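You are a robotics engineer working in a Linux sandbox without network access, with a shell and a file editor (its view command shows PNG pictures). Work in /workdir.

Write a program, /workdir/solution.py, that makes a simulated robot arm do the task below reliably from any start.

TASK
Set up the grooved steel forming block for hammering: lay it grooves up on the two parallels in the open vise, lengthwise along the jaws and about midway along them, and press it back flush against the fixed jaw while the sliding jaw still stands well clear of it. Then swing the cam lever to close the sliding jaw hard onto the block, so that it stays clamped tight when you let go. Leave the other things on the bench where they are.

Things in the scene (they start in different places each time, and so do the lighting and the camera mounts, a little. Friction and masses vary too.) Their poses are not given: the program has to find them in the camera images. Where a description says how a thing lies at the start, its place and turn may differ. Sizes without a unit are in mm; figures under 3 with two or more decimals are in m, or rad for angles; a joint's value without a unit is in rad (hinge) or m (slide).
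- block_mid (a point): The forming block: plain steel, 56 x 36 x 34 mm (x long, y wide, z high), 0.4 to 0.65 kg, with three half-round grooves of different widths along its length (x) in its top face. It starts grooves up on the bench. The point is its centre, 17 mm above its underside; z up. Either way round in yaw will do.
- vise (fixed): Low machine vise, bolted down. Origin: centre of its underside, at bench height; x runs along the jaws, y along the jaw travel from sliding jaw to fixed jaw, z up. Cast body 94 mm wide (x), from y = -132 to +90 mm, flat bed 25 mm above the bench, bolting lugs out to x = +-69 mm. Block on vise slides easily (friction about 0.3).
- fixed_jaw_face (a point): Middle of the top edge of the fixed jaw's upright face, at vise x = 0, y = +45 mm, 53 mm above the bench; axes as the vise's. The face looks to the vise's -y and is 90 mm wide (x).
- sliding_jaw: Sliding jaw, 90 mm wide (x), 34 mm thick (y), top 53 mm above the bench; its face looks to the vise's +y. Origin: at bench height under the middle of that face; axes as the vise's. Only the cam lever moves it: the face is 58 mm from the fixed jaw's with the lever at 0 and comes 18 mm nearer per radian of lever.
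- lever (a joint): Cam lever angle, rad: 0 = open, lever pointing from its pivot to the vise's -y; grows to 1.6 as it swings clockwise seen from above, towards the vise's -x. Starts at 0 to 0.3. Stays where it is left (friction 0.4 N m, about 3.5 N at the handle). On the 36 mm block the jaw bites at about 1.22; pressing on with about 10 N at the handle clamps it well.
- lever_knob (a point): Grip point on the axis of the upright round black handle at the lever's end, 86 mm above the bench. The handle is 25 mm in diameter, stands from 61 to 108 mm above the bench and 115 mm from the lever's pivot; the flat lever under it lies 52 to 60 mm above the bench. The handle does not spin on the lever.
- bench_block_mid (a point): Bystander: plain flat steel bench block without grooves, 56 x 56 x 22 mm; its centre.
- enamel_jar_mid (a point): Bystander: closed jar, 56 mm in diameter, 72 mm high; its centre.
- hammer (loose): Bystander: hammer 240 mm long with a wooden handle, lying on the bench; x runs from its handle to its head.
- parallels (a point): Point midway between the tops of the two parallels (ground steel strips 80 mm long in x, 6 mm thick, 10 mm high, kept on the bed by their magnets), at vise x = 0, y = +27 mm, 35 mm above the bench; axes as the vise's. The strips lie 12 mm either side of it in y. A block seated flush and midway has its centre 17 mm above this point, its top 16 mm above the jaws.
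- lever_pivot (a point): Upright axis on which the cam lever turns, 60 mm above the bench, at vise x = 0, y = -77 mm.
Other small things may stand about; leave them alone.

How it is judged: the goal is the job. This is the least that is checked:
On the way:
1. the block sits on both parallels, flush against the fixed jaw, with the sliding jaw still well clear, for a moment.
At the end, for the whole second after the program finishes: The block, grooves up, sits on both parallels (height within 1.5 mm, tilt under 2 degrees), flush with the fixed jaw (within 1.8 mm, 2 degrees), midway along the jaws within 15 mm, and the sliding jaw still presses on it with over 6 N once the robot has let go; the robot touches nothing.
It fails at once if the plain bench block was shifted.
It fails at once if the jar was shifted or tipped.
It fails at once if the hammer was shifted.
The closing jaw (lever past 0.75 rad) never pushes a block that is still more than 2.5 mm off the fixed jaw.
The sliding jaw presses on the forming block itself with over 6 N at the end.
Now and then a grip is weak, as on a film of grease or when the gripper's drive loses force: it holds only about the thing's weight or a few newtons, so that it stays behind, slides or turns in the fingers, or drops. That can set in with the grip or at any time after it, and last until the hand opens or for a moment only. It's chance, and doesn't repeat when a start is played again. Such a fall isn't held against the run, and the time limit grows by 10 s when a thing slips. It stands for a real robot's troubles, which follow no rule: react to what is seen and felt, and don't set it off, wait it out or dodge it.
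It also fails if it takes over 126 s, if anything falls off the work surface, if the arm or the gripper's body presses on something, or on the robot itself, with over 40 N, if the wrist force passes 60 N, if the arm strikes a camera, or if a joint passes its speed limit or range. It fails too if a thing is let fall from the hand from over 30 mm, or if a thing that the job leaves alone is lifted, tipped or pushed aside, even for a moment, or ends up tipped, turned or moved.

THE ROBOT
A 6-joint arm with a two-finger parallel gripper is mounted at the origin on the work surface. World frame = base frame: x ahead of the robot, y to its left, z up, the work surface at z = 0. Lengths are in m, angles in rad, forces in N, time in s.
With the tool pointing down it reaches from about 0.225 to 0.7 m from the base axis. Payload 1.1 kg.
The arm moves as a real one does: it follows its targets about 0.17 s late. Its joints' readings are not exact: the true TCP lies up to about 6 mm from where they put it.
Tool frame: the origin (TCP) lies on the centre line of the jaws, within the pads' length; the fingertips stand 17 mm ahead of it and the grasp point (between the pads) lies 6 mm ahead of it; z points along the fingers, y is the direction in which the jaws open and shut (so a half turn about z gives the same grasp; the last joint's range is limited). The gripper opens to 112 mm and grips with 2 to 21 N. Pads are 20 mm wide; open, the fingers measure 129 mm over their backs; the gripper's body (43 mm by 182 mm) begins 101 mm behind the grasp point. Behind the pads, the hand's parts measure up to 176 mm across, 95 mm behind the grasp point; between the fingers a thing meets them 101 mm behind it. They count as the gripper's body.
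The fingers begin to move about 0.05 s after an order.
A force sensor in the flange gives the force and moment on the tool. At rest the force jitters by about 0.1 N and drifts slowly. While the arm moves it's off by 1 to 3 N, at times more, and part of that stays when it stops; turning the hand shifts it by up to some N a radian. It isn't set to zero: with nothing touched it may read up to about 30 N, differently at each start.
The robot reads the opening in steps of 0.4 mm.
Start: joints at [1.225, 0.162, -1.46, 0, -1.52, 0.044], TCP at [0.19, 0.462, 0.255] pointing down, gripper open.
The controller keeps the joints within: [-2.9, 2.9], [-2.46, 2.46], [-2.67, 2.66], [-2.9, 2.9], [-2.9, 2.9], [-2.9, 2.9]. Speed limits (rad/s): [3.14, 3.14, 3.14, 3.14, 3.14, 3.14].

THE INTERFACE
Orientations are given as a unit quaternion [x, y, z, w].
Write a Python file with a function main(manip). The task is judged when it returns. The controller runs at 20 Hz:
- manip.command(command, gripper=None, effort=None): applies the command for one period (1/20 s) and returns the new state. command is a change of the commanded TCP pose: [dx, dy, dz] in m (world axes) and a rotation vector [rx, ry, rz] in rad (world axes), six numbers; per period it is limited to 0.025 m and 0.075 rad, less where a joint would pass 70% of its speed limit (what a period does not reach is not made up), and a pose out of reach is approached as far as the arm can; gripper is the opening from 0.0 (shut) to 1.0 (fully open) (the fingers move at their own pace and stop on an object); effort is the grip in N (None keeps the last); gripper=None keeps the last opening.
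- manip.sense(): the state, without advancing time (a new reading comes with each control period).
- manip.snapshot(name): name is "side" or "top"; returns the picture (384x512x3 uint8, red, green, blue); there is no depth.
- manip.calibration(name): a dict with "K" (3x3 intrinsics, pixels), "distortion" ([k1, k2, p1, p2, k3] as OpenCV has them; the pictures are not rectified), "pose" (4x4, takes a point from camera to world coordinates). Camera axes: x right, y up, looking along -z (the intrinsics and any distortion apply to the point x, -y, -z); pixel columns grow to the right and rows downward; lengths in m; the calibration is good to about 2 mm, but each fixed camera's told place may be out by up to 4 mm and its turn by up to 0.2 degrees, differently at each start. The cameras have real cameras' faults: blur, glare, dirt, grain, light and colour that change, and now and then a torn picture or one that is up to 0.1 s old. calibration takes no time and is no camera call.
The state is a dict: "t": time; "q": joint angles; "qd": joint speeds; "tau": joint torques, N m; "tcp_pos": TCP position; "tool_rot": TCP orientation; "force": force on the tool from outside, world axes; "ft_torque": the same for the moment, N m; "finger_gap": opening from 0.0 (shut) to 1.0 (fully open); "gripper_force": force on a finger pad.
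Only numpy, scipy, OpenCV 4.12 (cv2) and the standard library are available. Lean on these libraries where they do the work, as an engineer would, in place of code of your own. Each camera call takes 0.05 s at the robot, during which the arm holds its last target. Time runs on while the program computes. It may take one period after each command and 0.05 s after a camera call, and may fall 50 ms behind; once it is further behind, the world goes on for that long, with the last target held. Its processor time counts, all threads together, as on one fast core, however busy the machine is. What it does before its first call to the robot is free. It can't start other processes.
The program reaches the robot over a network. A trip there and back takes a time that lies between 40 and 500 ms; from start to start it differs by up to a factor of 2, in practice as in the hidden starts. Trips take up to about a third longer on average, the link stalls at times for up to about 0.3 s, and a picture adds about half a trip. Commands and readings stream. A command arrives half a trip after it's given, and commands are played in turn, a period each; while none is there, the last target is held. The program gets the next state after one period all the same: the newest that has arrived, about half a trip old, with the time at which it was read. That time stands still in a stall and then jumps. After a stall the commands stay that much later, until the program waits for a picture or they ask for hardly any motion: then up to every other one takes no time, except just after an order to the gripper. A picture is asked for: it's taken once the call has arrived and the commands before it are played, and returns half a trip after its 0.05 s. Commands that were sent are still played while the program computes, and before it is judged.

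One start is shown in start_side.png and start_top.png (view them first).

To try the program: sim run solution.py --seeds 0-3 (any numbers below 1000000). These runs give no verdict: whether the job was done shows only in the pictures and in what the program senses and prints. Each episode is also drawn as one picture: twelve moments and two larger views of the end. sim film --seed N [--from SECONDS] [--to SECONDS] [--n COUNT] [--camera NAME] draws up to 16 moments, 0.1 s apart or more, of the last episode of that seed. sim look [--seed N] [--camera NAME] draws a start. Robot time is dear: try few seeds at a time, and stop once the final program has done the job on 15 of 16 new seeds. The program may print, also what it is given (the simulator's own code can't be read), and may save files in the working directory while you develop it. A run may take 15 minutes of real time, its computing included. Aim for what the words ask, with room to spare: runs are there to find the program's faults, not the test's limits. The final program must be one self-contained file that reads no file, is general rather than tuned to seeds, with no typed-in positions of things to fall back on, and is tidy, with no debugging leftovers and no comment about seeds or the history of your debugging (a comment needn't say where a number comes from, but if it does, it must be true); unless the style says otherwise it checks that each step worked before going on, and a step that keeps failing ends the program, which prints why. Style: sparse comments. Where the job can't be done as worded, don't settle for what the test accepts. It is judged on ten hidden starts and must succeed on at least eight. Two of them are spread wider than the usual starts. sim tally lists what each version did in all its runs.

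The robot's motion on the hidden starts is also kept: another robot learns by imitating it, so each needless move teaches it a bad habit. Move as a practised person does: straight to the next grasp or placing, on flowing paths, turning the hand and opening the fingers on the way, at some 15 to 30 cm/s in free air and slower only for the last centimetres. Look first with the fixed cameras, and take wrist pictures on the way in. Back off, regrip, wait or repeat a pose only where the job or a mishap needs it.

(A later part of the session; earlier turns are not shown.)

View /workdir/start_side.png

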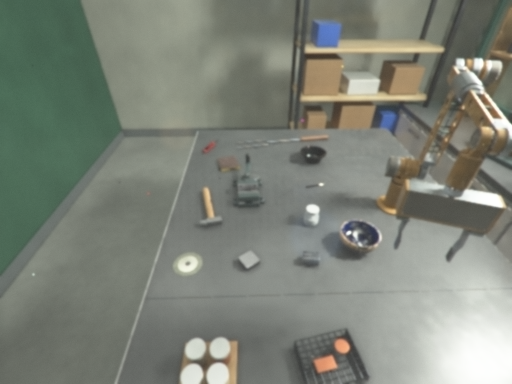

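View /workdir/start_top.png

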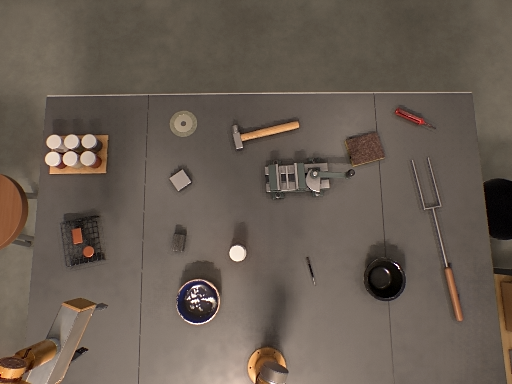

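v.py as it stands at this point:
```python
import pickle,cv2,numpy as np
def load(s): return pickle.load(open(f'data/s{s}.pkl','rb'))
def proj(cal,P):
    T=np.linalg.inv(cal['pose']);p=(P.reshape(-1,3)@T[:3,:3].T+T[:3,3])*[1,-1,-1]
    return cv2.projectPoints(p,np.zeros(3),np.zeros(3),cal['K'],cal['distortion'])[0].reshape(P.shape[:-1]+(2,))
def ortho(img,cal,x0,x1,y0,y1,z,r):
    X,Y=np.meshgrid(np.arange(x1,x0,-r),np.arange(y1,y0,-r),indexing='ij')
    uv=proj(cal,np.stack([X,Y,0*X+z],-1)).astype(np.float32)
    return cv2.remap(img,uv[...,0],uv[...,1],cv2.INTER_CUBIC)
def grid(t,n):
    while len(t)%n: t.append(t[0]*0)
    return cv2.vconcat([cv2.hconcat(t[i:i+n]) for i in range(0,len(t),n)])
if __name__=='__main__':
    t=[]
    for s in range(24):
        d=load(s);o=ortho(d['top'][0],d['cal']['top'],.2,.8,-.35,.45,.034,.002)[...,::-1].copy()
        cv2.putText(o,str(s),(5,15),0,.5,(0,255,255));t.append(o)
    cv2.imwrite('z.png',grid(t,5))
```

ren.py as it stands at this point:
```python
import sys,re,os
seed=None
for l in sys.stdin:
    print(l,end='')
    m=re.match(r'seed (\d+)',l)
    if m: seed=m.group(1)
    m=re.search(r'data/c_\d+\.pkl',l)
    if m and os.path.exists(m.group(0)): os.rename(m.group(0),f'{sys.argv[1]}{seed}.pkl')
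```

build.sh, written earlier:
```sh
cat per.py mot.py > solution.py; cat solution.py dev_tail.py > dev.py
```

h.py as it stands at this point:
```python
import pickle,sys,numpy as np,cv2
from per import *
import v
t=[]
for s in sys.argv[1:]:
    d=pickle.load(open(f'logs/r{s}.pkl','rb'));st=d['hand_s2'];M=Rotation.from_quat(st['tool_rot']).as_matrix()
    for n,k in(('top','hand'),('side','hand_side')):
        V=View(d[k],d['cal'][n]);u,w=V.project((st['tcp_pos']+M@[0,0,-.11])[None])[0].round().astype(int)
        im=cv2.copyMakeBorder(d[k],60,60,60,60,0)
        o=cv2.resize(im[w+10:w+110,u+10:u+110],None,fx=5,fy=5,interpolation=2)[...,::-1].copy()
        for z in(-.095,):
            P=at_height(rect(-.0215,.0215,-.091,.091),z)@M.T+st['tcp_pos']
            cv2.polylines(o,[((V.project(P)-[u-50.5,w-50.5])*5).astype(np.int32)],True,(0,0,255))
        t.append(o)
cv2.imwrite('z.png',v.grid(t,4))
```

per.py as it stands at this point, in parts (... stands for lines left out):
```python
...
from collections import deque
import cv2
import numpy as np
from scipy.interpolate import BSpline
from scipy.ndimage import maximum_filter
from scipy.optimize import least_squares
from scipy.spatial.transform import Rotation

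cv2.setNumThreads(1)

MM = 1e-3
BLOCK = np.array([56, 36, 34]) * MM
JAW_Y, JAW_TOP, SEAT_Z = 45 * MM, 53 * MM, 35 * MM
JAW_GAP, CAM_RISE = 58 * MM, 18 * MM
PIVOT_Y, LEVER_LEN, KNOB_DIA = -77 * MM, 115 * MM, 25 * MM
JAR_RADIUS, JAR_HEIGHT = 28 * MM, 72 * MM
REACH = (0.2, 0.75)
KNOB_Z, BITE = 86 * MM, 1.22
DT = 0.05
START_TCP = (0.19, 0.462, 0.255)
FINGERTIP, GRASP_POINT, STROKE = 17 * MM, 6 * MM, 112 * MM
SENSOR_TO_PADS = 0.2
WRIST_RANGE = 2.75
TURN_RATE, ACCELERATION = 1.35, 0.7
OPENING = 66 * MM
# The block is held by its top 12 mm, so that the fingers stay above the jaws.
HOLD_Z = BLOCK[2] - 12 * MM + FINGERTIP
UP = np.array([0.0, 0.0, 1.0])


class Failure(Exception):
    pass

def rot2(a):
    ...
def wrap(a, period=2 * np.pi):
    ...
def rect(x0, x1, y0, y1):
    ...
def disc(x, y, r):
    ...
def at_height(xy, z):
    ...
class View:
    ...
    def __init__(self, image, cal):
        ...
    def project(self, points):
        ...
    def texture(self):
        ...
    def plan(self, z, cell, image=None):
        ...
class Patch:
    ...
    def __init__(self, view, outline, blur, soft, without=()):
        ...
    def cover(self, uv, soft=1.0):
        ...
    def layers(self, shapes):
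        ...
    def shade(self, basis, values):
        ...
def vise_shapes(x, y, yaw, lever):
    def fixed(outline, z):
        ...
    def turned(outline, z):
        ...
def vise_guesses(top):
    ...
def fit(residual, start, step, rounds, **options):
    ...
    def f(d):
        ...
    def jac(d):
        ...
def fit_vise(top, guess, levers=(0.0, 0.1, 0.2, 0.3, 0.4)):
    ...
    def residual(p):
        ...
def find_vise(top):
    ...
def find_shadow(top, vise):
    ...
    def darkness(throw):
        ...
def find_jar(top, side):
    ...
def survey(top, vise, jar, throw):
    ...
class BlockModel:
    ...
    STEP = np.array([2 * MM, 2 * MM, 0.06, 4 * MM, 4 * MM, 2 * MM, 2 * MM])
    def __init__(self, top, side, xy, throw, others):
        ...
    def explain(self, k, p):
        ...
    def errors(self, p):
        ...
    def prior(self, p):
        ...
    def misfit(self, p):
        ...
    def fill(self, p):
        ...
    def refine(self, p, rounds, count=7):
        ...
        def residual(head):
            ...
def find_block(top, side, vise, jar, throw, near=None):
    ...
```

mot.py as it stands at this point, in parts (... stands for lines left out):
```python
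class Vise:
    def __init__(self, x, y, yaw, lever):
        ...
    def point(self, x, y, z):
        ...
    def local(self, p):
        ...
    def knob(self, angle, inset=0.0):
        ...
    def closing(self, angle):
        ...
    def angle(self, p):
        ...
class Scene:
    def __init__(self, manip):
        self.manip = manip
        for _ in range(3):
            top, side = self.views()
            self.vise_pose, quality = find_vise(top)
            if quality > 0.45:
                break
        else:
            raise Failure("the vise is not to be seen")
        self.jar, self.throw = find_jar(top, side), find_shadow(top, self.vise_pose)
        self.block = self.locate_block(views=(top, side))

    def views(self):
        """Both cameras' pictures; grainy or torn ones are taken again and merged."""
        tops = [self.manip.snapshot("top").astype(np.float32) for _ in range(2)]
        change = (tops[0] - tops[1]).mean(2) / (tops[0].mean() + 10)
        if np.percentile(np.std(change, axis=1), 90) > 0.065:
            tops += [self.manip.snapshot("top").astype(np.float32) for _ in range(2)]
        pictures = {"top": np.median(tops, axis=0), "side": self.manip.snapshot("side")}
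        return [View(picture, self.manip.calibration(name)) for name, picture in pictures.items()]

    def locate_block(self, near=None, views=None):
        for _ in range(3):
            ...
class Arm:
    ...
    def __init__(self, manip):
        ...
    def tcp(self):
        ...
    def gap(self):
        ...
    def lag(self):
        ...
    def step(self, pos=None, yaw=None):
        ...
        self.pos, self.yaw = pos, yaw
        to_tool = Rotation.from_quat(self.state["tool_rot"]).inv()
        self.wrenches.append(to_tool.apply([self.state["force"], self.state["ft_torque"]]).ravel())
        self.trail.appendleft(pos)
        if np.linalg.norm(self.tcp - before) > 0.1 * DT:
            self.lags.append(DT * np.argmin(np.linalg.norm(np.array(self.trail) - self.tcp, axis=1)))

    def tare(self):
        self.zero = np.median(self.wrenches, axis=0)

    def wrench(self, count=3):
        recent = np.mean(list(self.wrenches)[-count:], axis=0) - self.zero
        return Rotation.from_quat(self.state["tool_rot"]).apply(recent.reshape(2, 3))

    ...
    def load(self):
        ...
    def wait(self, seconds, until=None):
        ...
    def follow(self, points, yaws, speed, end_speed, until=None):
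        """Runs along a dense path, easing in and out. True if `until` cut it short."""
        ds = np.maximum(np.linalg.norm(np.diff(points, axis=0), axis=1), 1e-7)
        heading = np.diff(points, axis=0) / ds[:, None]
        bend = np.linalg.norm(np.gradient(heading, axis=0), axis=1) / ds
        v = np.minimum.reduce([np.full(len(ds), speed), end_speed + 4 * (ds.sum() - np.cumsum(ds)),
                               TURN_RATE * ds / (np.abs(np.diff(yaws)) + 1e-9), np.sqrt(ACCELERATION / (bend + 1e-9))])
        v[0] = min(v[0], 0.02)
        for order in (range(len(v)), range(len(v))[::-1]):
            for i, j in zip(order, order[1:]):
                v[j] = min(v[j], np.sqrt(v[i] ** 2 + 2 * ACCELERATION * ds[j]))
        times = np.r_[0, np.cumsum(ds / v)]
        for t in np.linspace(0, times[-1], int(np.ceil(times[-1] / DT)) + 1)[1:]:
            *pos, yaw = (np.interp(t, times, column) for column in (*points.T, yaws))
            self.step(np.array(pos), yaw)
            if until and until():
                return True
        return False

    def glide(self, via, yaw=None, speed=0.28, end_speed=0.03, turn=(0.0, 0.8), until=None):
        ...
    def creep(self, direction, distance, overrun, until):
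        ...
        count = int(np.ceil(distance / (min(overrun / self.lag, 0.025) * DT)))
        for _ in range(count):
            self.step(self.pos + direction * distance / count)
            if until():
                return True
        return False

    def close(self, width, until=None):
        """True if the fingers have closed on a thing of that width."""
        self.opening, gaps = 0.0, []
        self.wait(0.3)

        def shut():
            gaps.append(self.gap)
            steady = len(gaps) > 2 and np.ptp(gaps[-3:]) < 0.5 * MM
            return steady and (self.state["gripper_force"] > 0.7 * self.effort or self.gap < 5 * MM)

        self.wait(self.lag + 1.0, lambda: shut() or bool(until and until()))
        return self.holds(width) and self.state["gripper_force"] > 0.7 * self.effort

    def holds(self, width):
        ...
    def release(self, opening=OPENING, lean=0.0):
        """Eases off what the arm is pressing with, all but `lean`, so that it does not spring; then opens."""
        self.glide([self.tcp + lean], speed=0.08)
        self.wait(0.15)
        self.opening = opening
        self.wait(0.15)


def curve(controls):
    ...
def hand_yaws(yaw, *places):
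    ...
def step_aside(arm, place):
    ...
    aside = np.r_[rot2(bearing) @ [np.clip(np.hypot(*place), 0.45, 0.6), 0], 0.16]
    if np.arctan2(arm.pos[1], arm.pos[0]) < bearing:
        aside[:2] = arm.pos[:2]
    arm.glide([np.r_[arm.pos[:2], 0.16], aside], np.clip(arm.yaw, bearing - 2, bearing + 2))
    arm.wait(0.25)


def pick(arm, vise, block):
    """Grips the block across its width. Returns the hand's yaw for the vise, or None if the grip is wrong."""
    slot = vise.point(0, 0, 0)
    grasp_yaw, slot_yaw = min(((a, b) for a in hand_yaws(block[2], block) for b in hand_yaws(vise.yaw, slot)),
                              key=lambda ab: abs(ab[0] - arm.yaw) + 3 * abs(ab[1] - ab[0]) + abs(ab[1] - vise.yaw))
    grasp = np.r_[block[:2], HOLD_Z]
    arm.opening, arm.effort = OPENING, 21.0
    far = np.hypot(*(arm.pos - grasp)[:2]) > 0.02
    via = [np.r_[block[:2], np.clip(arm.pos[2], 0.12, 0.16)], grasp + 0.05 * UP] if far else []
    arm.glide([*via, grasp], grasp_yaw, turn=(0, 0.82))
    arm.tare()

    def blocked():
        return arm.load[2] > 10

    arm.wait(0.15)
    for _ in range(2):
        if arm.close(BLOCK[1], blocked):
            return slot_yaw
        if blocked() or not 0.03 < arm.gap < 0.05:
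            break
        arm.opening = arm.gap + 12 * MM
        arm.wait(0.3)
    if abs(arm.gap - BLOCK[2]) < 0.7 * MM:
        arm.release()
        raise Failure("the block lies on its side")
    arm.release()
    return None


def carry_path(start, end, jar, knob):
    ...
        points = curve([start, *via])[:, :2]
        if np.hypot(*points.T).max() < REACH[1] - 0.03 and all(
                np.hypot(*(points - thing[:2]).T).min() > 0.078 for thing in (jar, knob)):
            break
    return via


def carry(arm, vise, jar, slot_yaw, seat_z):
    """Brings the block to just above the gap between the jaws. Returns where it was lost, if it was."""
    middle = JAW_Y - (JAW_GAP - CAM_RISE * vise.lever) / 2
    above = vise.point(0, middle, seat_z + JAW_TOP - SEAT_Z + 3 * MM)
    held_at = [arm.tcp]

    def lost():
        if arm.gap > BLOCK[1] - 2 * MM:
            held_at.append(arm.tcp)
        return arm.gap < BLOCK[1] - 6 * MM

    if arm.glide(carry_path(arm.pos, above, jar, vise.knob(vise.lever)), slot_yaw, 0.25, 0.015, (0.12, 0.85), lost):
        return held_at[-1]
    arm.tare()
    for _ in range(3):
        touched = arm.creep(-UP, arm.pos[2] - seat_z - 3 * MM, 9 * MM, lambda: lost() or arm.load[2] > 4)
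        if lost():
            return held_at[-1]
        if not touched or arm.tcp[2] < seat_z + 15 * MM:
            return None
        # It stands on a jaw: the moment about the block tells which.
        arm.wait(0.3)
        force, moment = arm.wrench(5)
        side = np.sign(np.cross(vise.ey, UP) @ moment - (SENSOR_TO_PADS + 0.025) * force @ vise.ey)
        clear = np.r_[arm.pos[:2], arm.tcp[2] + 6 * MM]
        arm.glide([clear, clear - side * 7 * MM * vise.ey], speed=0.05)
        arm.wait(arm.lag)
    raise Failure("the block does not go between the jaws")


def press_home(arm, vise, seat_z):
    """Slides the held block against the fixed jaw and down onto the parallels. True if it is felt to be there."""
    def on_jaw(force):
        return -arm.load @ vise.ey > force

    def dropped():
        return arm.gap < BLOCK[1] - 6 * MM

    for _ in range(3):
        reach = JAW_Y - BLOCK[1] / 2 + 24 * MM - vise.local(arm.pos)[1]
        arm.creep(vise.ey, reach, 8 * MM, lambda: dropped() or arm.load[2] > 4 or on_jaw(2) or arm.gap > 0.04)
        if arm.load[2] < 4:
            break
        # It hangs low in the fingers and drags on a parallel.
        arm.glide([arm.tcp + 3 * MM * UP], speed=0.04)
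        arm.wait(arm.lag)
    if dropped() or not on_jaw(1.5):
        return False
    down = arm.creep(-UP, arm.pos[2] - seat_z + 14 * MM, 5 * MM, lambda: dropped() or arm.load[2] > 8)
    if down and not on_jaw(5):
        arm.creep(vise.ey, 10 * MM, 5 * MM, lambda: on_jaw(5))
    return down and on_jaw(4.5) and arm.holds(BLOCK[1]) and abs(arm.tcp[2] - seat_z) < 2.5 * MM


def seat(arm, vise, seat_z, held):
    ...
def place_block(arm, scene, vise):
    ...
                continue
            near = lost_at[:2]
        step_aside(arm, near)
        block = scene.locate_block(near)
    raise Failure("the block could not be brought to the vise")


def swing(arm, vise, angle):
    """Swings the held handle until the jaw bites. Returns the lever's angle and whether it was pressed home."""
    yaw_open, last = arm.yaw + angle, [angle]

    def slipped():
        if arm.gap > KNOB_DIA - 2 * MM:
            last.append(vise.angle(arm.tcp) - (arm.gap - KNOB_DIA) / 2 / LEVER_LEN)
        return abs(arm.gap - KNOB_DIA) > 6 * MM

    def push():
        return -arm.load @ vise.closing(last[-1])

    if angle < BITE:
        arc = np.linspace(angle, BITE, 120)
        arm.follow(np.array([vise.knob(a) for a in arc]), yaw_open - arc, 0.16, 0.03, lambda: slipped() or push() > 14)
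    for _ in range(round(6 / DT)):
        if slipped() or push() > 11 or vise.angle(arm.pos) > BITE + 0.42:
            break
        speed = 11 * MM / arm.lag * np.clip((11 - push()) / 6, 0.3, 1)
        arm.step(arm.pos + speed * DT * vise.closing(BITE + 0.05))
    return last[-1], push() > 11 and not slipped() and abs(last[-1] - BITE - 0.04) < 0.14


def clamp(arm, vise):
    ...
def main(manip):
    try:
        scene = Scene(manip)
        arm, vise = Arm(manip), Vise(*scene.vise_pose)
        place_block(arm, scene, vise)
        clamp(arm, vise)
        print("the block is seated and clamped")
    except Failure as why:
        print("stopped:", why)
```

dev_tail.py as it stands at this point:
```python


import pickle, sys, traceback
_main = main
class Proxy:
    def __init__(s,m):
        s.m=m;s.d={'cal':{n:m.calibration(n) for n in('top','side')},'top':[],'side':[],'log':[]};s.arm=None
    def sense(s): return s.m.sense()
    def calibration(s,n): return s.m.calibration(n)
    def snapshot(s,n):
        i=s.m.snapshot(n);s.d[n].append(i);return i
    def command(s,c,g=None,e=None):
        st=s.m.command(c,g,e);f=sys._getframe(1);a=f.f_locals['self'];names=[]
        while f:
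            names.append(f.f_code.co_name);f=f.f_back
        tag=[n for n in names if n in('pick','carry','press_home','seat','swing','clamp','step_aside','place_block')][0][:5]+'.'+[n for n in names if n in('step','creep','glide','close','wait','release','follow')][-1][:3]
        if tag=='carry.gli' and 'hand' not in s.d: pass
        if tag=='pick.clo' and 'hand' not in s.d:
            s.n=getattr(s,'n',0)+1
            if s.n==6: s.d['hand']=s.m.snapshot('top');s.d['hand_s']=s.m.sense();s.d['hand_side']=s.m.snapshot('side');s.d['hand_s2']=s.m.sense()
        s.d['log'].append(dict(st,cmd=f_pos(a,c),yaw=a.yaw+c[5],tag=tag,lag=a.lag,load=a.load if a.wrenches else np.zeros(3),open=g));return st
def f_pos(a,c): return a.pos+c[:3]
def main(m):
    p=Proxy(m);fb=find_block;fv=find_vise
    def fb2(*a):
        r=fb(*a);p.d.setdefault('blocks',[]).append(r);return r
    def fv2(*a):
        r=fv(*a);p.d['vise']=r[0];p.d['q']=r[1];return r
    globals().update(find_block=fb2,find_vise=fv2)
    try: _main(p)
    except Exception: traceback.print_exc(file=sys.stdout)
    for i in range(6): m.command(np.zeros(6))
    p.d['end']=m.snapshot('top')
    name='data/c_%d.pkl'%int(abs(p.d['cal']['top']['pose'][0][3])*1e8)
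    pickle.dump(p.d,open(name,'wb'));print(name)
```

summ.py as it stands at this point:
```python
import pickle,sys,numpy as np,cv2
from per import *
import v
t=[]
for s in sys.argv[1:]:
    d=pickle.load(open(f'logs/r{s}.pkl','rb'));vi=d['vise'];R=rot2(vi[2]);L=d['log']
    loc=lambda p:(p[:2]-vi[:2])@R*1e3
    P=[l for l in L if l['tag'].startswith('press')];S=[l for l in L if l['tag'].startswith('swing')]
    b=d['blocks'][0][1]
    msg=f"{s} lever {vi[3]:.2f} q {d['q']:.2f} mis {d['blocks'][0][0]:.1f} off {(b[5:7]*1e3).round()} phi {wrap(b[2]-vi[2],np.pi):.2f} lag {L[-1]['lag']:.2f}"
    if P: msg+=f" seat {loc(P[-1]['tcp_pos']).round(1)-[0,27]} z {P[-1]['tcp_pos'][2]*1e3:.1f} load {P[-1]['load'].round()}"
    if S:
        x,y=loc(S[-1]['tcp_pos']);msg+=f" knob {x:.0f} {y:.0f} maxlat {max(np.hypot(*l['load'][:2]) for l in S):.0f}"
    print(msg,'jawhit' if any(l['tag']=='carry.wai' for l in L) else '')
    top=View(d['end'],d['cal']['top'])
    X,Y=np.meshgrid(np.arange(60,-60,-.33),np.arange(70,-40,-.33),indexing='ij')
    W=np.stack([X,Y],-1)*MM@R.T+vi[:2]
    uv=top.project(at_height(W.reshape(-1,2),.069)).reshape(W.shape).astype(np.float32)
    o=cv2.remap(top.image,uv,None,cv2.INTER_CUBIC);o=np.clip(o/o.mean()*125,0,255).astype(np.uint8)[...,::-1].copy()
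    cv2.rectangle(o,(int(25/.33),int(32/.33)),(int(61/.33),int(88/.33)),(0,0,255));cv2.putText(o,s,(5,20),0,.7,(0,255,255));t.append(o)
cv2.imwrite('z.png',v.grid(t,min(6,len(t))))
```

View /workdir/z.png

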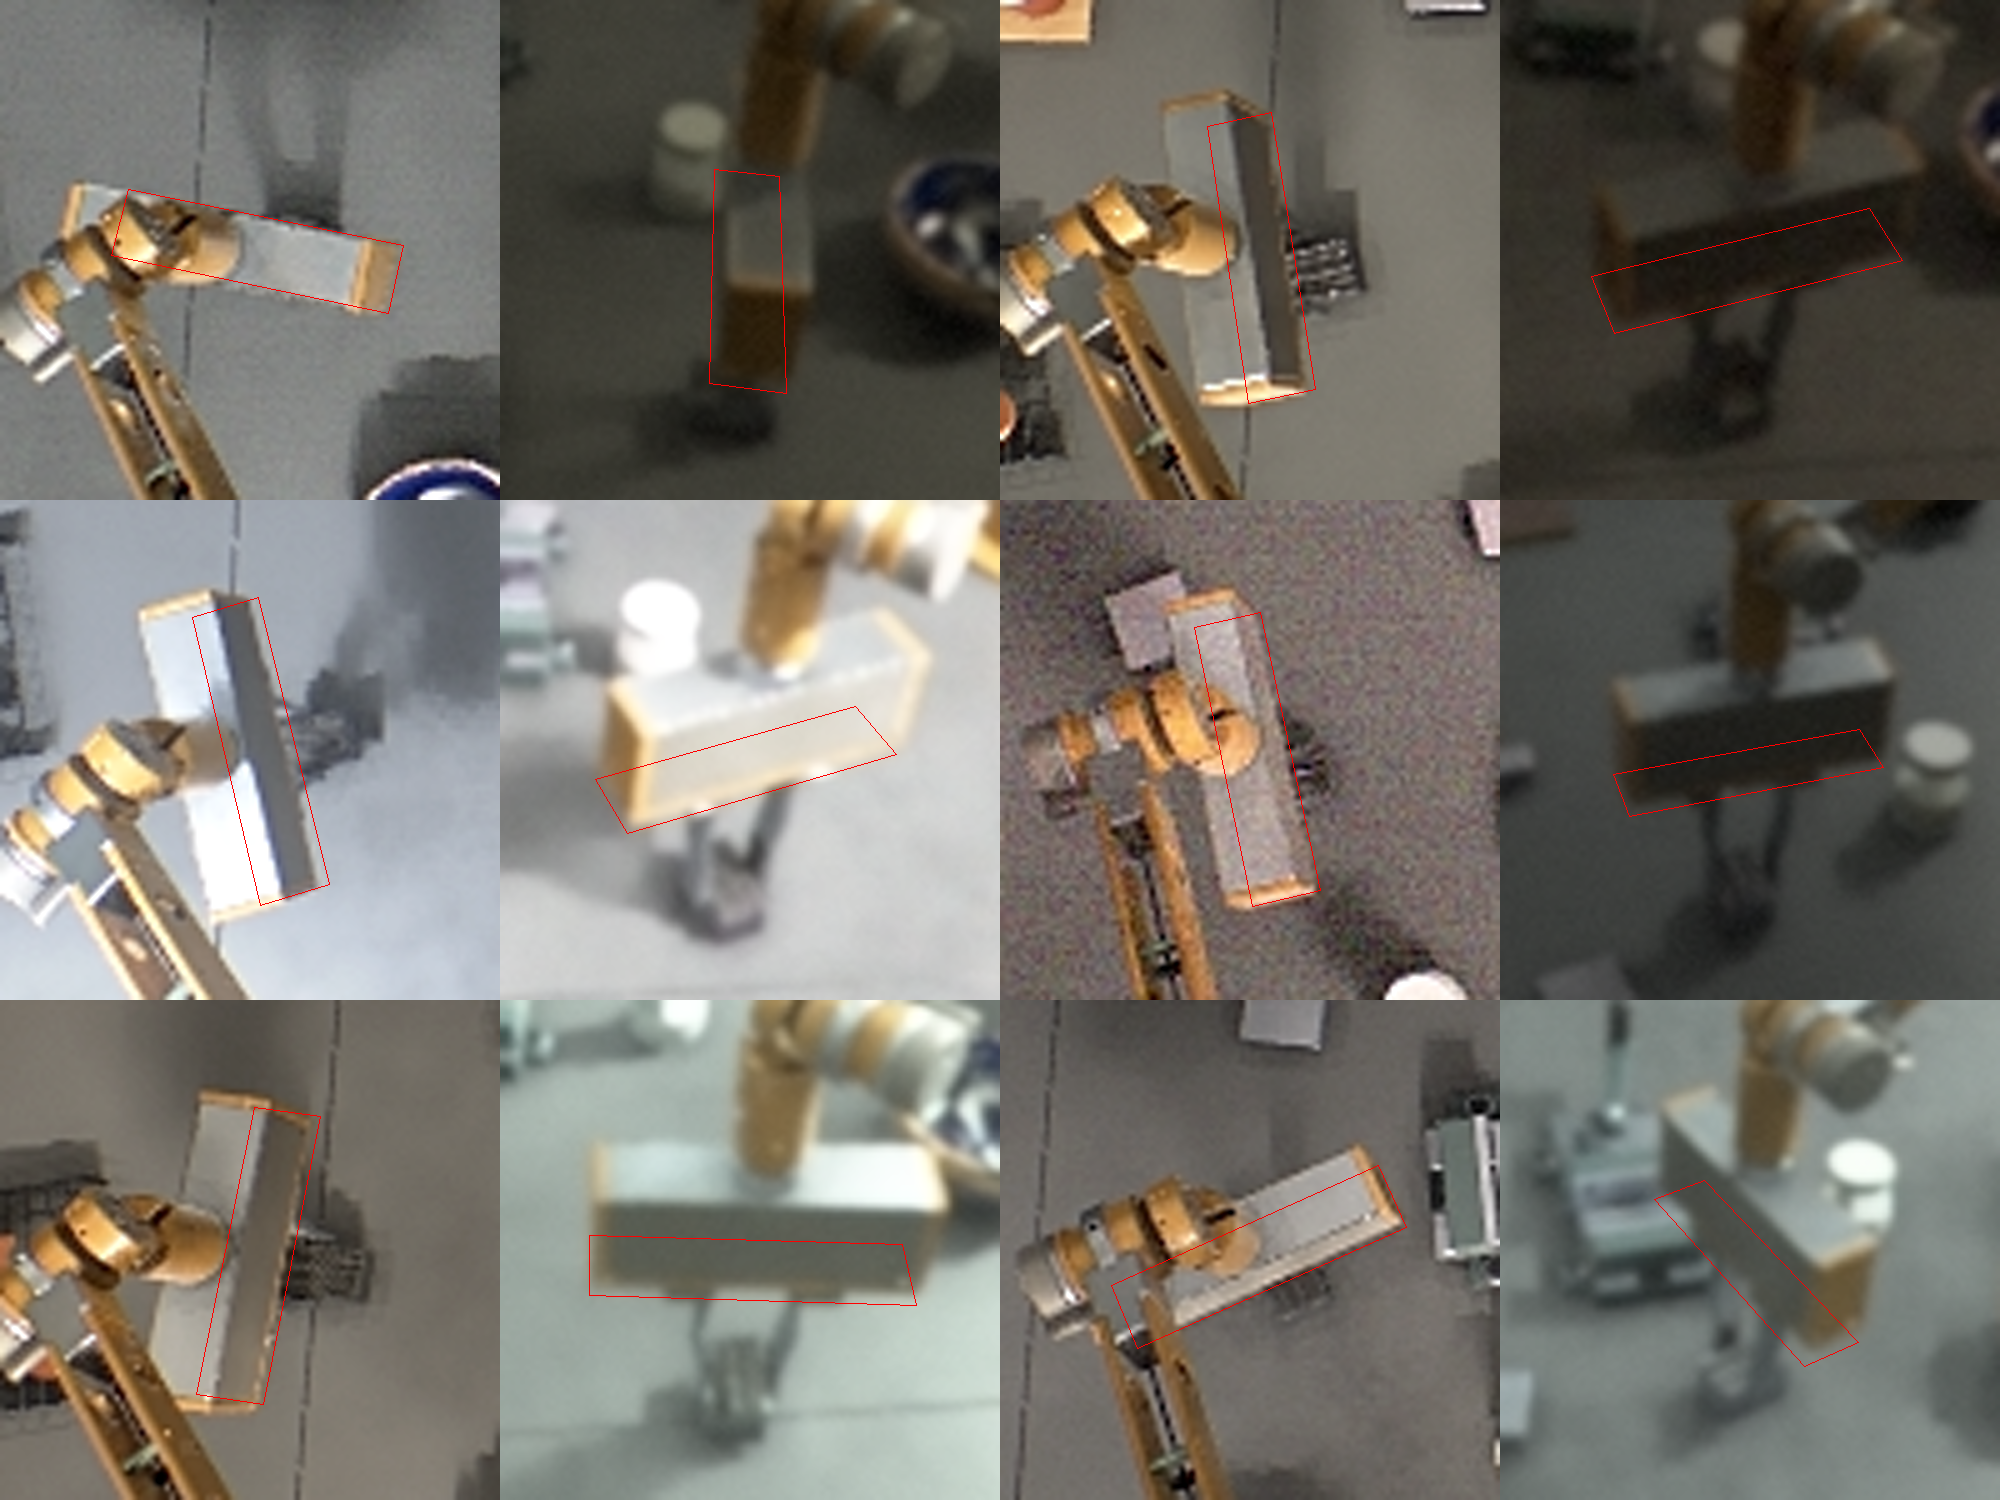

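```bash
cd /workdir; cat >> per.py <<'E'


def hand_offset(top, tcp, rotation, height=0.165):
    """Where the top camera sees the gripper's body, less where the joints put it (x, y)."""
    def box(x, y0, y1, *levels):
        return np.vstack([at_height(rect(-x, x, y0, y1), -z) @ rotation.T + tcp for z in levels])

    under, half, end, cap = 0.095, 0.0215, 0.091, 0.084
    shapes = [("cap", box(half, cap, end, height)), ("cap", box(half, -end, -cap, height)),
              ("lid", box(half, -end, end, height)), ("wall", box(half, -cap, cap, under, height)),
              ("end", box(half, -end, end, under, height))]
    facing = np.sign((top.eye - tcp) @ rotation[:, 1])
    shapes.insert(3, ("end", box(half, facing * cap, facing * end, under, height)))
    bearing = rot2(np.arctan2(tcp[1], tcp[0]))
    wrist = [np.vstack([at_height(disc(*tcp[:2], 0.036), tcp[2] + z) for z in (height, 0.3)]),
             at_height(rect(-0.06, 0.05, -0.04, 0.11) @ bearing.T + tcp[:2], tcp[2] + 0.3),
             np.vstack([at_height(rect(x, x + 0.01, 0.0, 0.09) @ bearing.T + tcp[:2], tcp[2] + z)
                        for x, z in ((0, 0.3), (-0.25, 0.42))])]
    patch = Patch(top, box(half + 0.016, -end - 0.016, end + 0.016, under, height), 0.7, 1.0, wrist)

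    def residual(shift):
        basis = list(patch.layers([(name, corners + [*shift, 0]) for name, corners in shapes])[0].values())
        r = patch.shade(basis, patch.values)[0]
        return np.r_[r.mean(1), r[:, 0] - r[:, 2]]

    grid = np.mgrid[-2:3, -2:3].reshape(2, -1).T * 5 * MM
    start = min(grid, key=lambda s: np.abs(residual(s)).sum())
    shift, _ = fit(residual, start, [MM, MM], 10, loss="soft_l1", f_scale=0.08)
    blank = patch.shade(patch.ramp[:0], patch.values)[0]
    quality = 1 - np.abs(residual(shift)).sum() / np.abs(np.r_[blank.mean(1), blank[:, 0] - blank[:, 2]]).sum()
    return shift, quality, patch, shapes
E
cat > h.py <<'E'
import pickle,sys,numpy as np,cv2,time
from per import *
import v
t=[]
for s in sys.argv[1:]:
    d=pickle.load(open(f'logs/r{s}.pkl','rb'));st=d['hand_s2'];M=Rotation.from_quat(st['tool_rot']).as_matrix()
    V=View(d['hand'],d['cal']['top'])
    R=[hand_offset(V,st['tcp_pos'],M,h) for h in(.15,.155,.16,.165,.17,.175,.18)]
    print(s,np.round([r[1] for r in R],3),[tuple((r[0]*1e3).round(1).tolist()) for r in R[1:6:2]])
    sh,q,patch,shapes=R[3]
    u,w=V.project((st['tcp_pos']+M@[0,0,-.13])[None])[0].round().astype(int)
    im=d['hand']//2;uu,vv,_=patch.pixels.astype(int);im[vv,uu]=d['hand'][vv,uu]
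    o=cv2.resize(im[w-50:w+50,u-50:u+50],None,fx=6,fy=6,interpolation=2)[...,::-1].copy()
    for n,c in shapes: cv2.polylines(o,[cv2.convexHull(((V.project(c+[*sh,0])-[u-50.5,w-50.5])*6).astype(np.int32))],True,(0,0,255))
    t.append(o)
cv2.imwrite('z.png',v.grid(t,3))
E
python3 h.py 3 4 5 6 7 8
```

View /workdir/z.png

```text
3 [0.591 0.604 0.605 0.6   0.593 0.569 0.543] [(1.5, 4.9), (1.7, 4.2), (1.6, 2.5)]
4 [0.449 0.463 0.476 0.484 0.486 0.479 0.471] [(-1.1, 7.3), (-1.3, 4.8), (-2.3, 1.8)]
5 [0.516 0.543 0.552 0.555 0.555 0.544 0.537] [(0.0, 10.2), (-0.1, 7.7), (-0.2, 4.8)]
6 [0.362 0.368 0.371 0.373 0.373 0.372 0.374] [(-1.1, 4.8), (-1.6, 3.9), (-1.9, 3.8)]
7 [0.402 0.415 0.432 0.448 0.449 0.44  0.427] [(-1.1, 9.6), (-2.0, 5.6), (-3.3, 2.5)]
8 [0.618 0.631 0.635 0.635 0.623 0.609 0.591] [(2.6, 2.4), (1.9, 1.2), (1.1, 0.2)]
```

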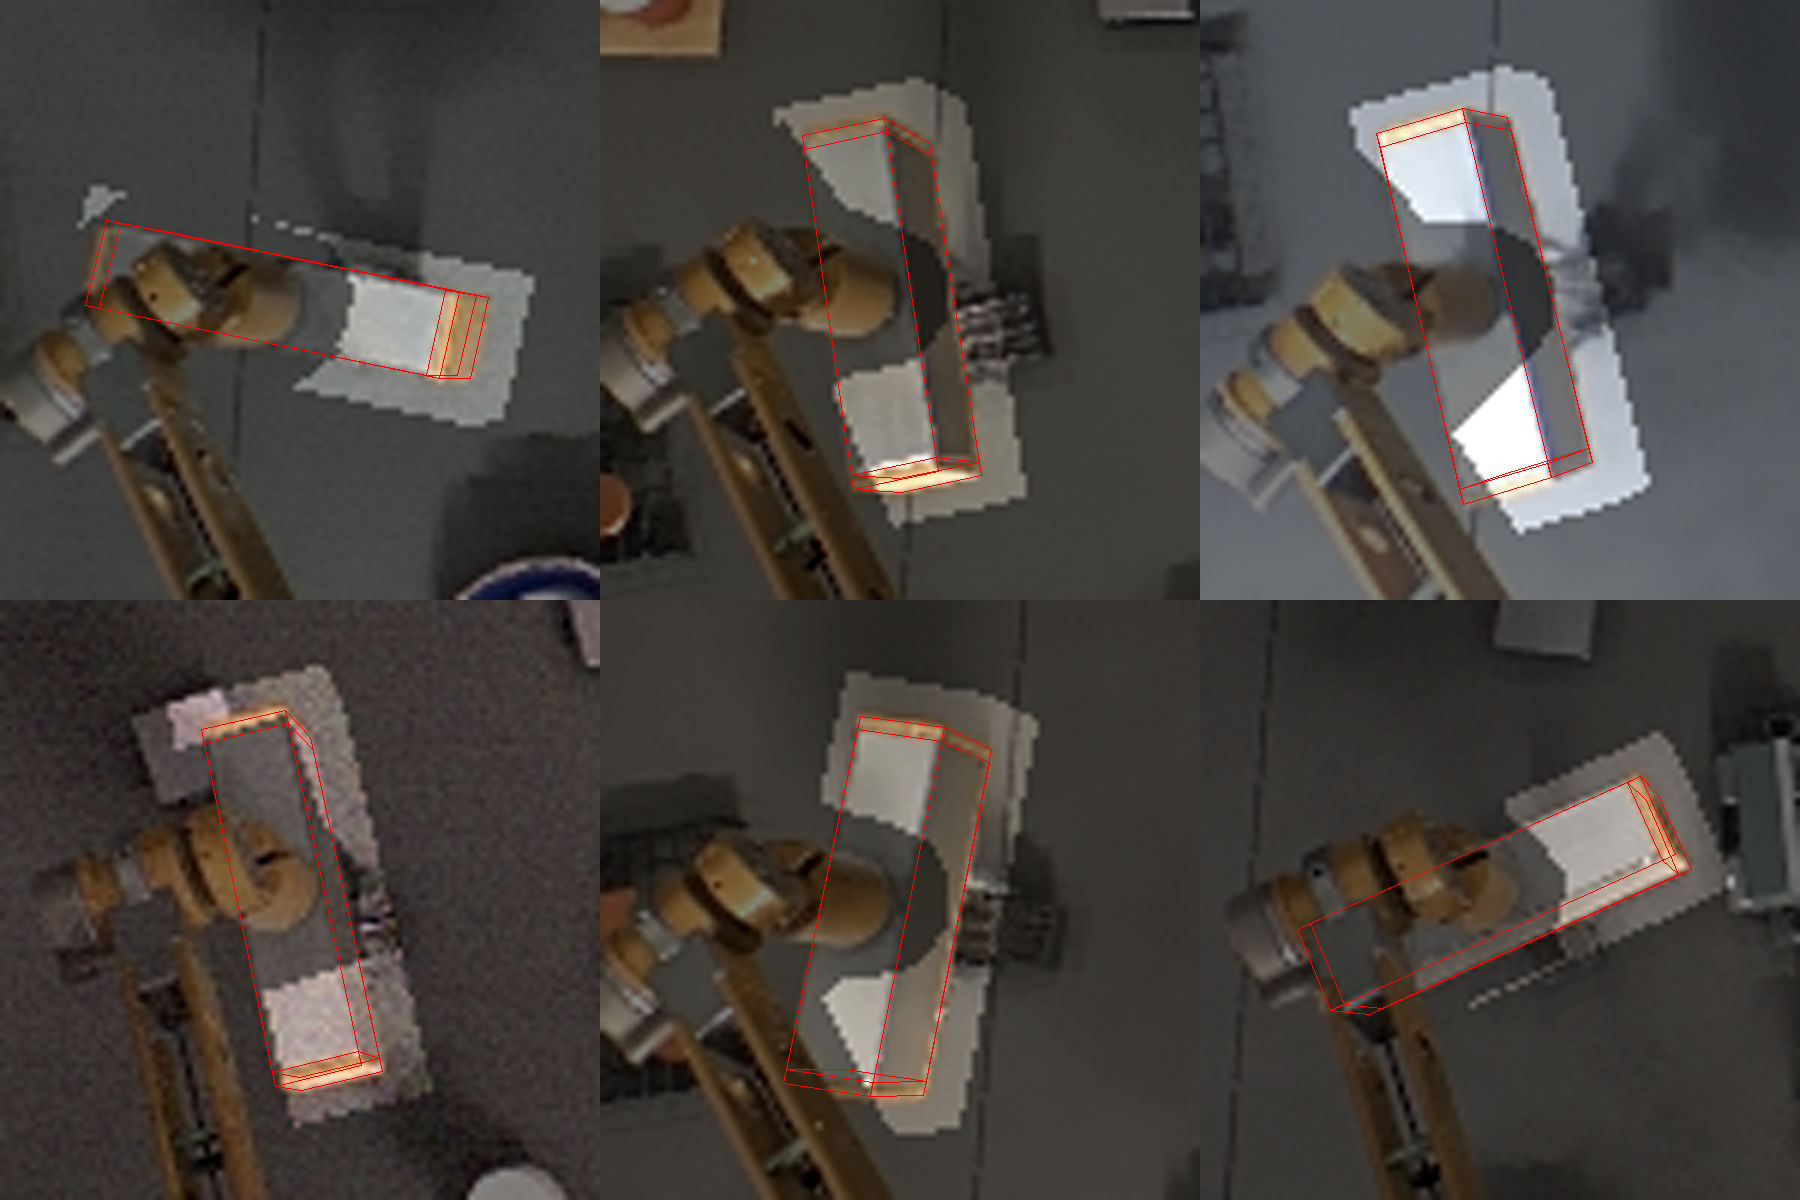

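```bash
cd /workdir; python3 - <<'E'
s=open('per.py').read()
s=s.replace("def hand_offset(top, tcp, rotation, height=0.165):","def hand_offset(top, tcp, rotation):")
s=s.replace("under, half, end, cap = 0.095,","under, height, half, end, cap = 0.095, 0.169,")
s=s.replace('''    shapes = [("cap", box(half, cap, end, height)), ("cap", box(half, -end, -cap, height)),
              ("lid", box(half, -end, end, height)), ("wall", box(half, -cap, cap, under, height)),
              ("end", box(half, -end, end, under, height))]
    facing = np.sign((top.eye - tcp) @ rotation[:, 1])
    shapes.insert(3, ("end", box(half, facing * cap, facing * end, under, height)))
''','''    facing = np.sign((top.eye - tcp) @ rotation[:, 1])
    shapes = [("cap", box(half, cap, end, height)), ("cap", box(half, -end, -cap, height)),
              ("lid", box(half, -end, end, height)), ("end", box(half, facing * cap, facing * end, under, height)),
              ("wall", box(half, -cap, cap, under, height)), ("end", box(half, -end, end, under, height))]
''')
s=s.replace("    return shift, quality, patch, shapes","    return shift if quality > 0.2 and np.hypot(*shift) < 16 * MM else None")
s=s.replace('''puts it (x, y)."""''','''X''').replace('''put it (x, y)."""''','''put it; None if it is not made out."""''')
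s=s.replace("top 12 mm","top 14 mm").replace("BLOCK[2] - 12 * MM + FINGERTIP","BLOCK[2] - 14.5 * MM + FINGERTIP").replace("top 14 mm,","top edge,")
open('per.py','w').write(s)

s=open('mot.py').read()
def rep(a,b):
    global s
    assert s.count(a)==1,(a,s.count(a))
    s=s.replace(a,b)
rep('''        self.block = self.locate_block(views=(top, side))
''','''        self.block = self.locate_block(views=(top, side))
        self.offset = np.zeros(2)

    def compare_with(self, arm):
        """Measures how far the top camera and the arm disagree, from a picture of the hand at rest."""
        top = View(self.manip.snapshot("top"), self.manip.calibration("top"))
        arm.step()
        offset = hand_offset(top, arm.tcp, Rotation.from_quat(arm.state["tool_rot"]).as_matrix())
        self.offset = self.offset if offset is None else offset

    def vise(self):
        return Vise(*(self.vise_pose[:2] - self.offset), *self.vise_pose[2:])
''')
rep('''    def tare(self):
        self.zero = np.median(self.wrenches, axis=0)''','''    def tare(self, weight=0.0):
        self.zero = np.median(self.wrenches, axis=0) + [0, 0, weight, 0, 0, 0]''')
rep('''np.full(len(ds), speed), end_speed + 4 * (ds.sum() - np.cumsum(ds)),''','''np.full(len(ds), speed), 0.03 + 7 * way, end_speed + 4 * (way[-1] - way),''')
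rep('''        heading = np.diff''','''        way = np.cumsum(ds)
        heading = np.diff''')
rep('''        v[0] = min(v[0], 0.02)
''','')
rep('''    def close(self, width, until=None):
        """True if the fingers have closed on a thing of that width."""
        self.opening, gaps = 0.0, []
        self.wait(0.3)
''','''    def close(self, width, until=None, meanwhile=None):
        """True if the fingers have closed on a thing of that width."""
        self.opening, gaps = 0.0, []
        self.wait(0.3)
        if meanwhile:
            meanwhile()
''')
rep('''        self.wait(0.15)
        self.opening = opening
        self.wait(0.15)''','''        self.opening = opening
        self.wait(0.2)''')
rep('''def pick(arm, vise, block):''','''def pick(arm, scene, block):''')
rep('''    slot = vise.point(0, 0, 0)
''','''    vise = scene.vise()
    slot, grasp = vise.point(0, 0, 0), np.r_[block[:2] - scene.offset, HOLD_Z]
''')
rep('''    grasp = np.r_[block[:2], HOLD_Z]
''','')
rep("via = [np.r_[block[:2], np.clip","via = [np.r_[grasp[:2], np.clip")
rep("arm.close(BLOCK[1], blocked):","arm.close(BLOCK[1], blocked, lambda: scene.compare_with(arm)):")
rep("def carry(arm, vise, jar, slot_yaw, seat_z):","def carry(arm, vise, jar, slot_yaw, seat_x, seat_z):")
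rep("above = vise.point(0, middle,","above = vise.point(seat_x, middle,")
rep('''arm.creep(vise.ey, reach, 8 * MM,''','''arm.creep(vise.ey, reach, 7 * MM,''')
rep('''on_jaw(2) or''','''on_jaw(1.5) or''')
rep('''not on_jaw(1.5):''','''not on_jaw(1.2):''')
rep('''    down = arm.creep(-UP, arm.pos[2] - seat_z + 14 * MM, 5 * MM, lambda: dropped() or arm.load[2] > 8)
    if down and not on_jaw(5):
        arm.creep(vise.ey, 10 * MM, 5 * MM, lambda: on_jaw(5))
    return down and on_jaw(4.5) and''','''
    def down():
        return arm.load[2] > (5.5 if arm.tcp[2] < seat_z + 1 * MM else 9)

    arm.creep(-UP, arm.pos[2] - seat_z + 24 * MM, 7 * MM, lambda: dropped() or down())
    if dropped() or not down():
        return False
    if not on_jaw(4):
        arm.creep(vise.ey, 10 * MM, 5 * MM, lambda: on_jaw(4))
    return on_jaw(4) and''')
a=s.index("def seat(");b=s.index("def swing(")
s=s[:a]+'''def seat(arm, vise, seat_x, seat_z, held):
    """Leaves the block flush on the parallels and corrects the vise's place by the touch."""
    for attempt in range(4):
        if attempt or not held:
            print("the block has moved in the fingers; gripping it again in the vise")
            y = min(vise.local(arm.tcp)[1] - max(arm.gap - BLOCK[1], 0) / 2, JAW_Y - 8 * MM)
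            arm.release()
            arm.glide([vise.point(seat_x, y, seat_z)], speed=0.06)
            arm.wait(arm.lag + 0.3)
            arm.tare(BLOCK_WEIGHT)
            if not arm.close(BLOCK[1]):
                continue
            arm.glide([arm.pos + 4 * MM * UP], speed=0.04)
            arm.wait(arm.lag + 0.6, lambda: arm.load[2] < 2)
        if press_home(arm, vise, seat_z):
            error = vise.local(arm.tcp)[1] - (JAW_Y - BLOCK[1] / 2)
            if abs(error) < 14 * MM:
                vise.origin = vise.origin + error * vise.ey[:2]
                arm.release(lean=1 * MM * (vise.ey - UP))
                return
    arm.release()
    arm.glide([arm.pos + 0.05 * UP])
    raise Failure("the block does not seat against the fixed jaw")


def place_block(arm, scene):
    """Returns the vise, placed as the arm has felt it."""
    block = scene.block
    for _ in range(5):
        slot_yaw = pick(arm, scene, block)
        if slot_yaw is None:
            print("the grip on the block is wrong; looking again")
            near = block[:2]
        else:
            vise, gripped_at, grasp_yaw = scene.vise(), arm.tcp, arm.yaw
            along = rot2(grasp_yaw)[:, 0]
            overhang = (block[:2] - scene.offset - gripped_at[:2]) @ along
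            seat_x, seat_z = -overhang * np.cos(slot_yaw - vise.yaw), gripped_at[2] + SEAT_Z
            lost_at = carry(arm, vise, scene.jar, slot_yaw, seat_x, seat_z)
            if lost_at is None or np.hypot(*(vise.local(lost_at) - [seat_x, 18 * MM])) < 20 * MM:
                seat(arm, vise, seat_x, seat_z, held=lost_at is None)
                return vise
            print("the block slipped out of the fingers")
            arm.opening = OPENING
            if lost_at[2] - gripped_at[2] < 25 * MM:
                block = np.r_[gripped_at[:2] + scene.offset + overhang * along, grasp_yaw]
                arm.glide([np.r_[arm.pos[:2], max(arm.pos[2], 0.075)]])
                continue
            near = lost_at[:2]
        step_aside(arm, near)
        block = scene.locate_block(near)
    raise Failure("the block could not be brought to the vise")


'''+s[b:]
rep('''        arm, vise = Arm(manip), Vise(*scene.vise_pose)
        place_block(arm, scene, vise)
        clamp(arm, vise)''','''        arm = Arm(manip)
        clamp(arm, place_block(arm, scene))''')
open('mot.py','w').write(s)
s=open('per.py').read()
s=s.replace("BLOCK = np.array([56, 36, 34]) * MM","BLOCK, BLOCK_WEIGHT = np.array([56, 36, 34]) * MM, 5.0");open('per.py','w').write(s)
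s=open('dev_tail.py').read()
a=s.index("        if tag=='carry.gli'");b=s.index("        s.d['log'].append")
s=s[:a]+s[b:]
s=s.replace("    globals().update(","    ho=hand_offset\n    def ho2(*a):\n        r=ho(*a);p.d.setdefault('ho',[]).append(r);return r\n    globals().update(hand_offset=ho2,")
open('dev_tail.py','w').write(s)
s=open('summ.py').read()
s=s.replace("    if P:","    h=d['ho'][-1] if d.get('ho') else None\n    msg+=f\" hand {None if h is None else (h@R*1e3).round(1)}\"\n    if P:").replace(" off {(b[5:7]*1e3).round()}","")
open('summ.py','w').write(s)
E
sh build.sh; (sim run dev.py --seeds 1; sim run dev.py --seeds 3; sim run dev.py --seeds 9-12) | python3 ren.py logs/r | grep -v -e drawn -e data/; python3 summ.py 1 3 9 10 11 12
```

View /workdir/z.png

```text
seed 1: ran (23.69 s, 1.11 s of it while the program computed)
  peaks (forces smoothed over 0.04 s; joint_speed as a share of its limit): {'wrist_N': 21.7, 'joint_speed': 0.54}
  printed:
    the block slipped out of the fingers
    the block is seated and clamped
1 run
seed 3: ran (24.05 s, 1.25 s of it while the program computed)
  peaks (forces smoothed over 0.04 s; joint_speed as a share of its limit): {'wrist_N': 23.41, 'joint_speed': 0.44}
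  printed:
    the block is seated and clamped
1 run
seed 9: ran (27.7 s, 2.52 s of it while the program computed)
  peaks (forces smoothed over 0.04 s; joint_speed as a share of its limit): {'wrist_N': 28.64, 'joint_speed': 0.53}
  printed:
    the block is seated and clamped
seed 10: ran (24.5 s, 1.17 s of it while the program computed)
  peaks (forces smoothed over 0.04 s; joint_speed as a share of its limit): {'wrist_N': 22.07, 'joint_speed': 0.52}
  printed:
    the block is seated and clamped
seed 11: ran (26.92 s, 1.21 s of it while the program computed)
  peaks (forces smoothed over 0.04 s; joint_speed as a share of its limit): {'wrist_N': 20.45, 'joint_speed': 0.58}
  printed:
    the block slipped out of the fingers
    the block is seated and clamped
seed 12: ran (22.12 s, 1.18 s of it while the program computed)
  peaks (forces smoothed over 0.04 s; joint_speed as a share of its limit): {'wrist_N': 20.89, 'joint_speed': 0.55}
  printed:
    the block is seated and clamped
4 run
1 lever 0.24 q 0.57 mis -4.4 phi 0.55 lag 0.60 hand [1.4 9.7] seat [ -0.8 -11. ] z 72.0 load [ 1. -9.  5.] knob -109 -126 maxlat 12 
3 lever -0.01 q 0.77 mis -4.8 phi -0.20 lag 0.65 hand [1.6 4.3] seat [ 1.2 -0.8] z 72.2 load [-1. -9.  5.] knob -110 -115 maxlat 11 
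9 lever 0.09 q 0.73 mis -3.3 phi 0.02 lag 0.70 hand [7.3 6.7] seat [ 1.5 -4.2] z 73.2 load [-1. -9.  5.] knob -116 -118 maxlat 11 
10 lever 0.05 q 0.71 mis -4.6 phi 1.35 lag 0.75 hand [3.  1.4] seat [ 1.1 -2.6] z 72.0 load [ -5. -11.   5.] knob -109 -118 maxlat 12 
11 lever 0.29 q 0.87 mis -5.0 phi -1.01 lag 0.65 hand [-6.6  5.9] seat [ 6.6 -1.4] z 72.5 load [ -6. -12.   5.] knob -105 -115 maxlat 12 
12 lever 0.20 q 0.72 mis -5.9 phi -0.88 lag 0.65 hand [-0.2  7.1] seat [-4.5 -5.5] z 72.4 load [ -5. -11.   5.] knob -108 -121 maxlat 11
```

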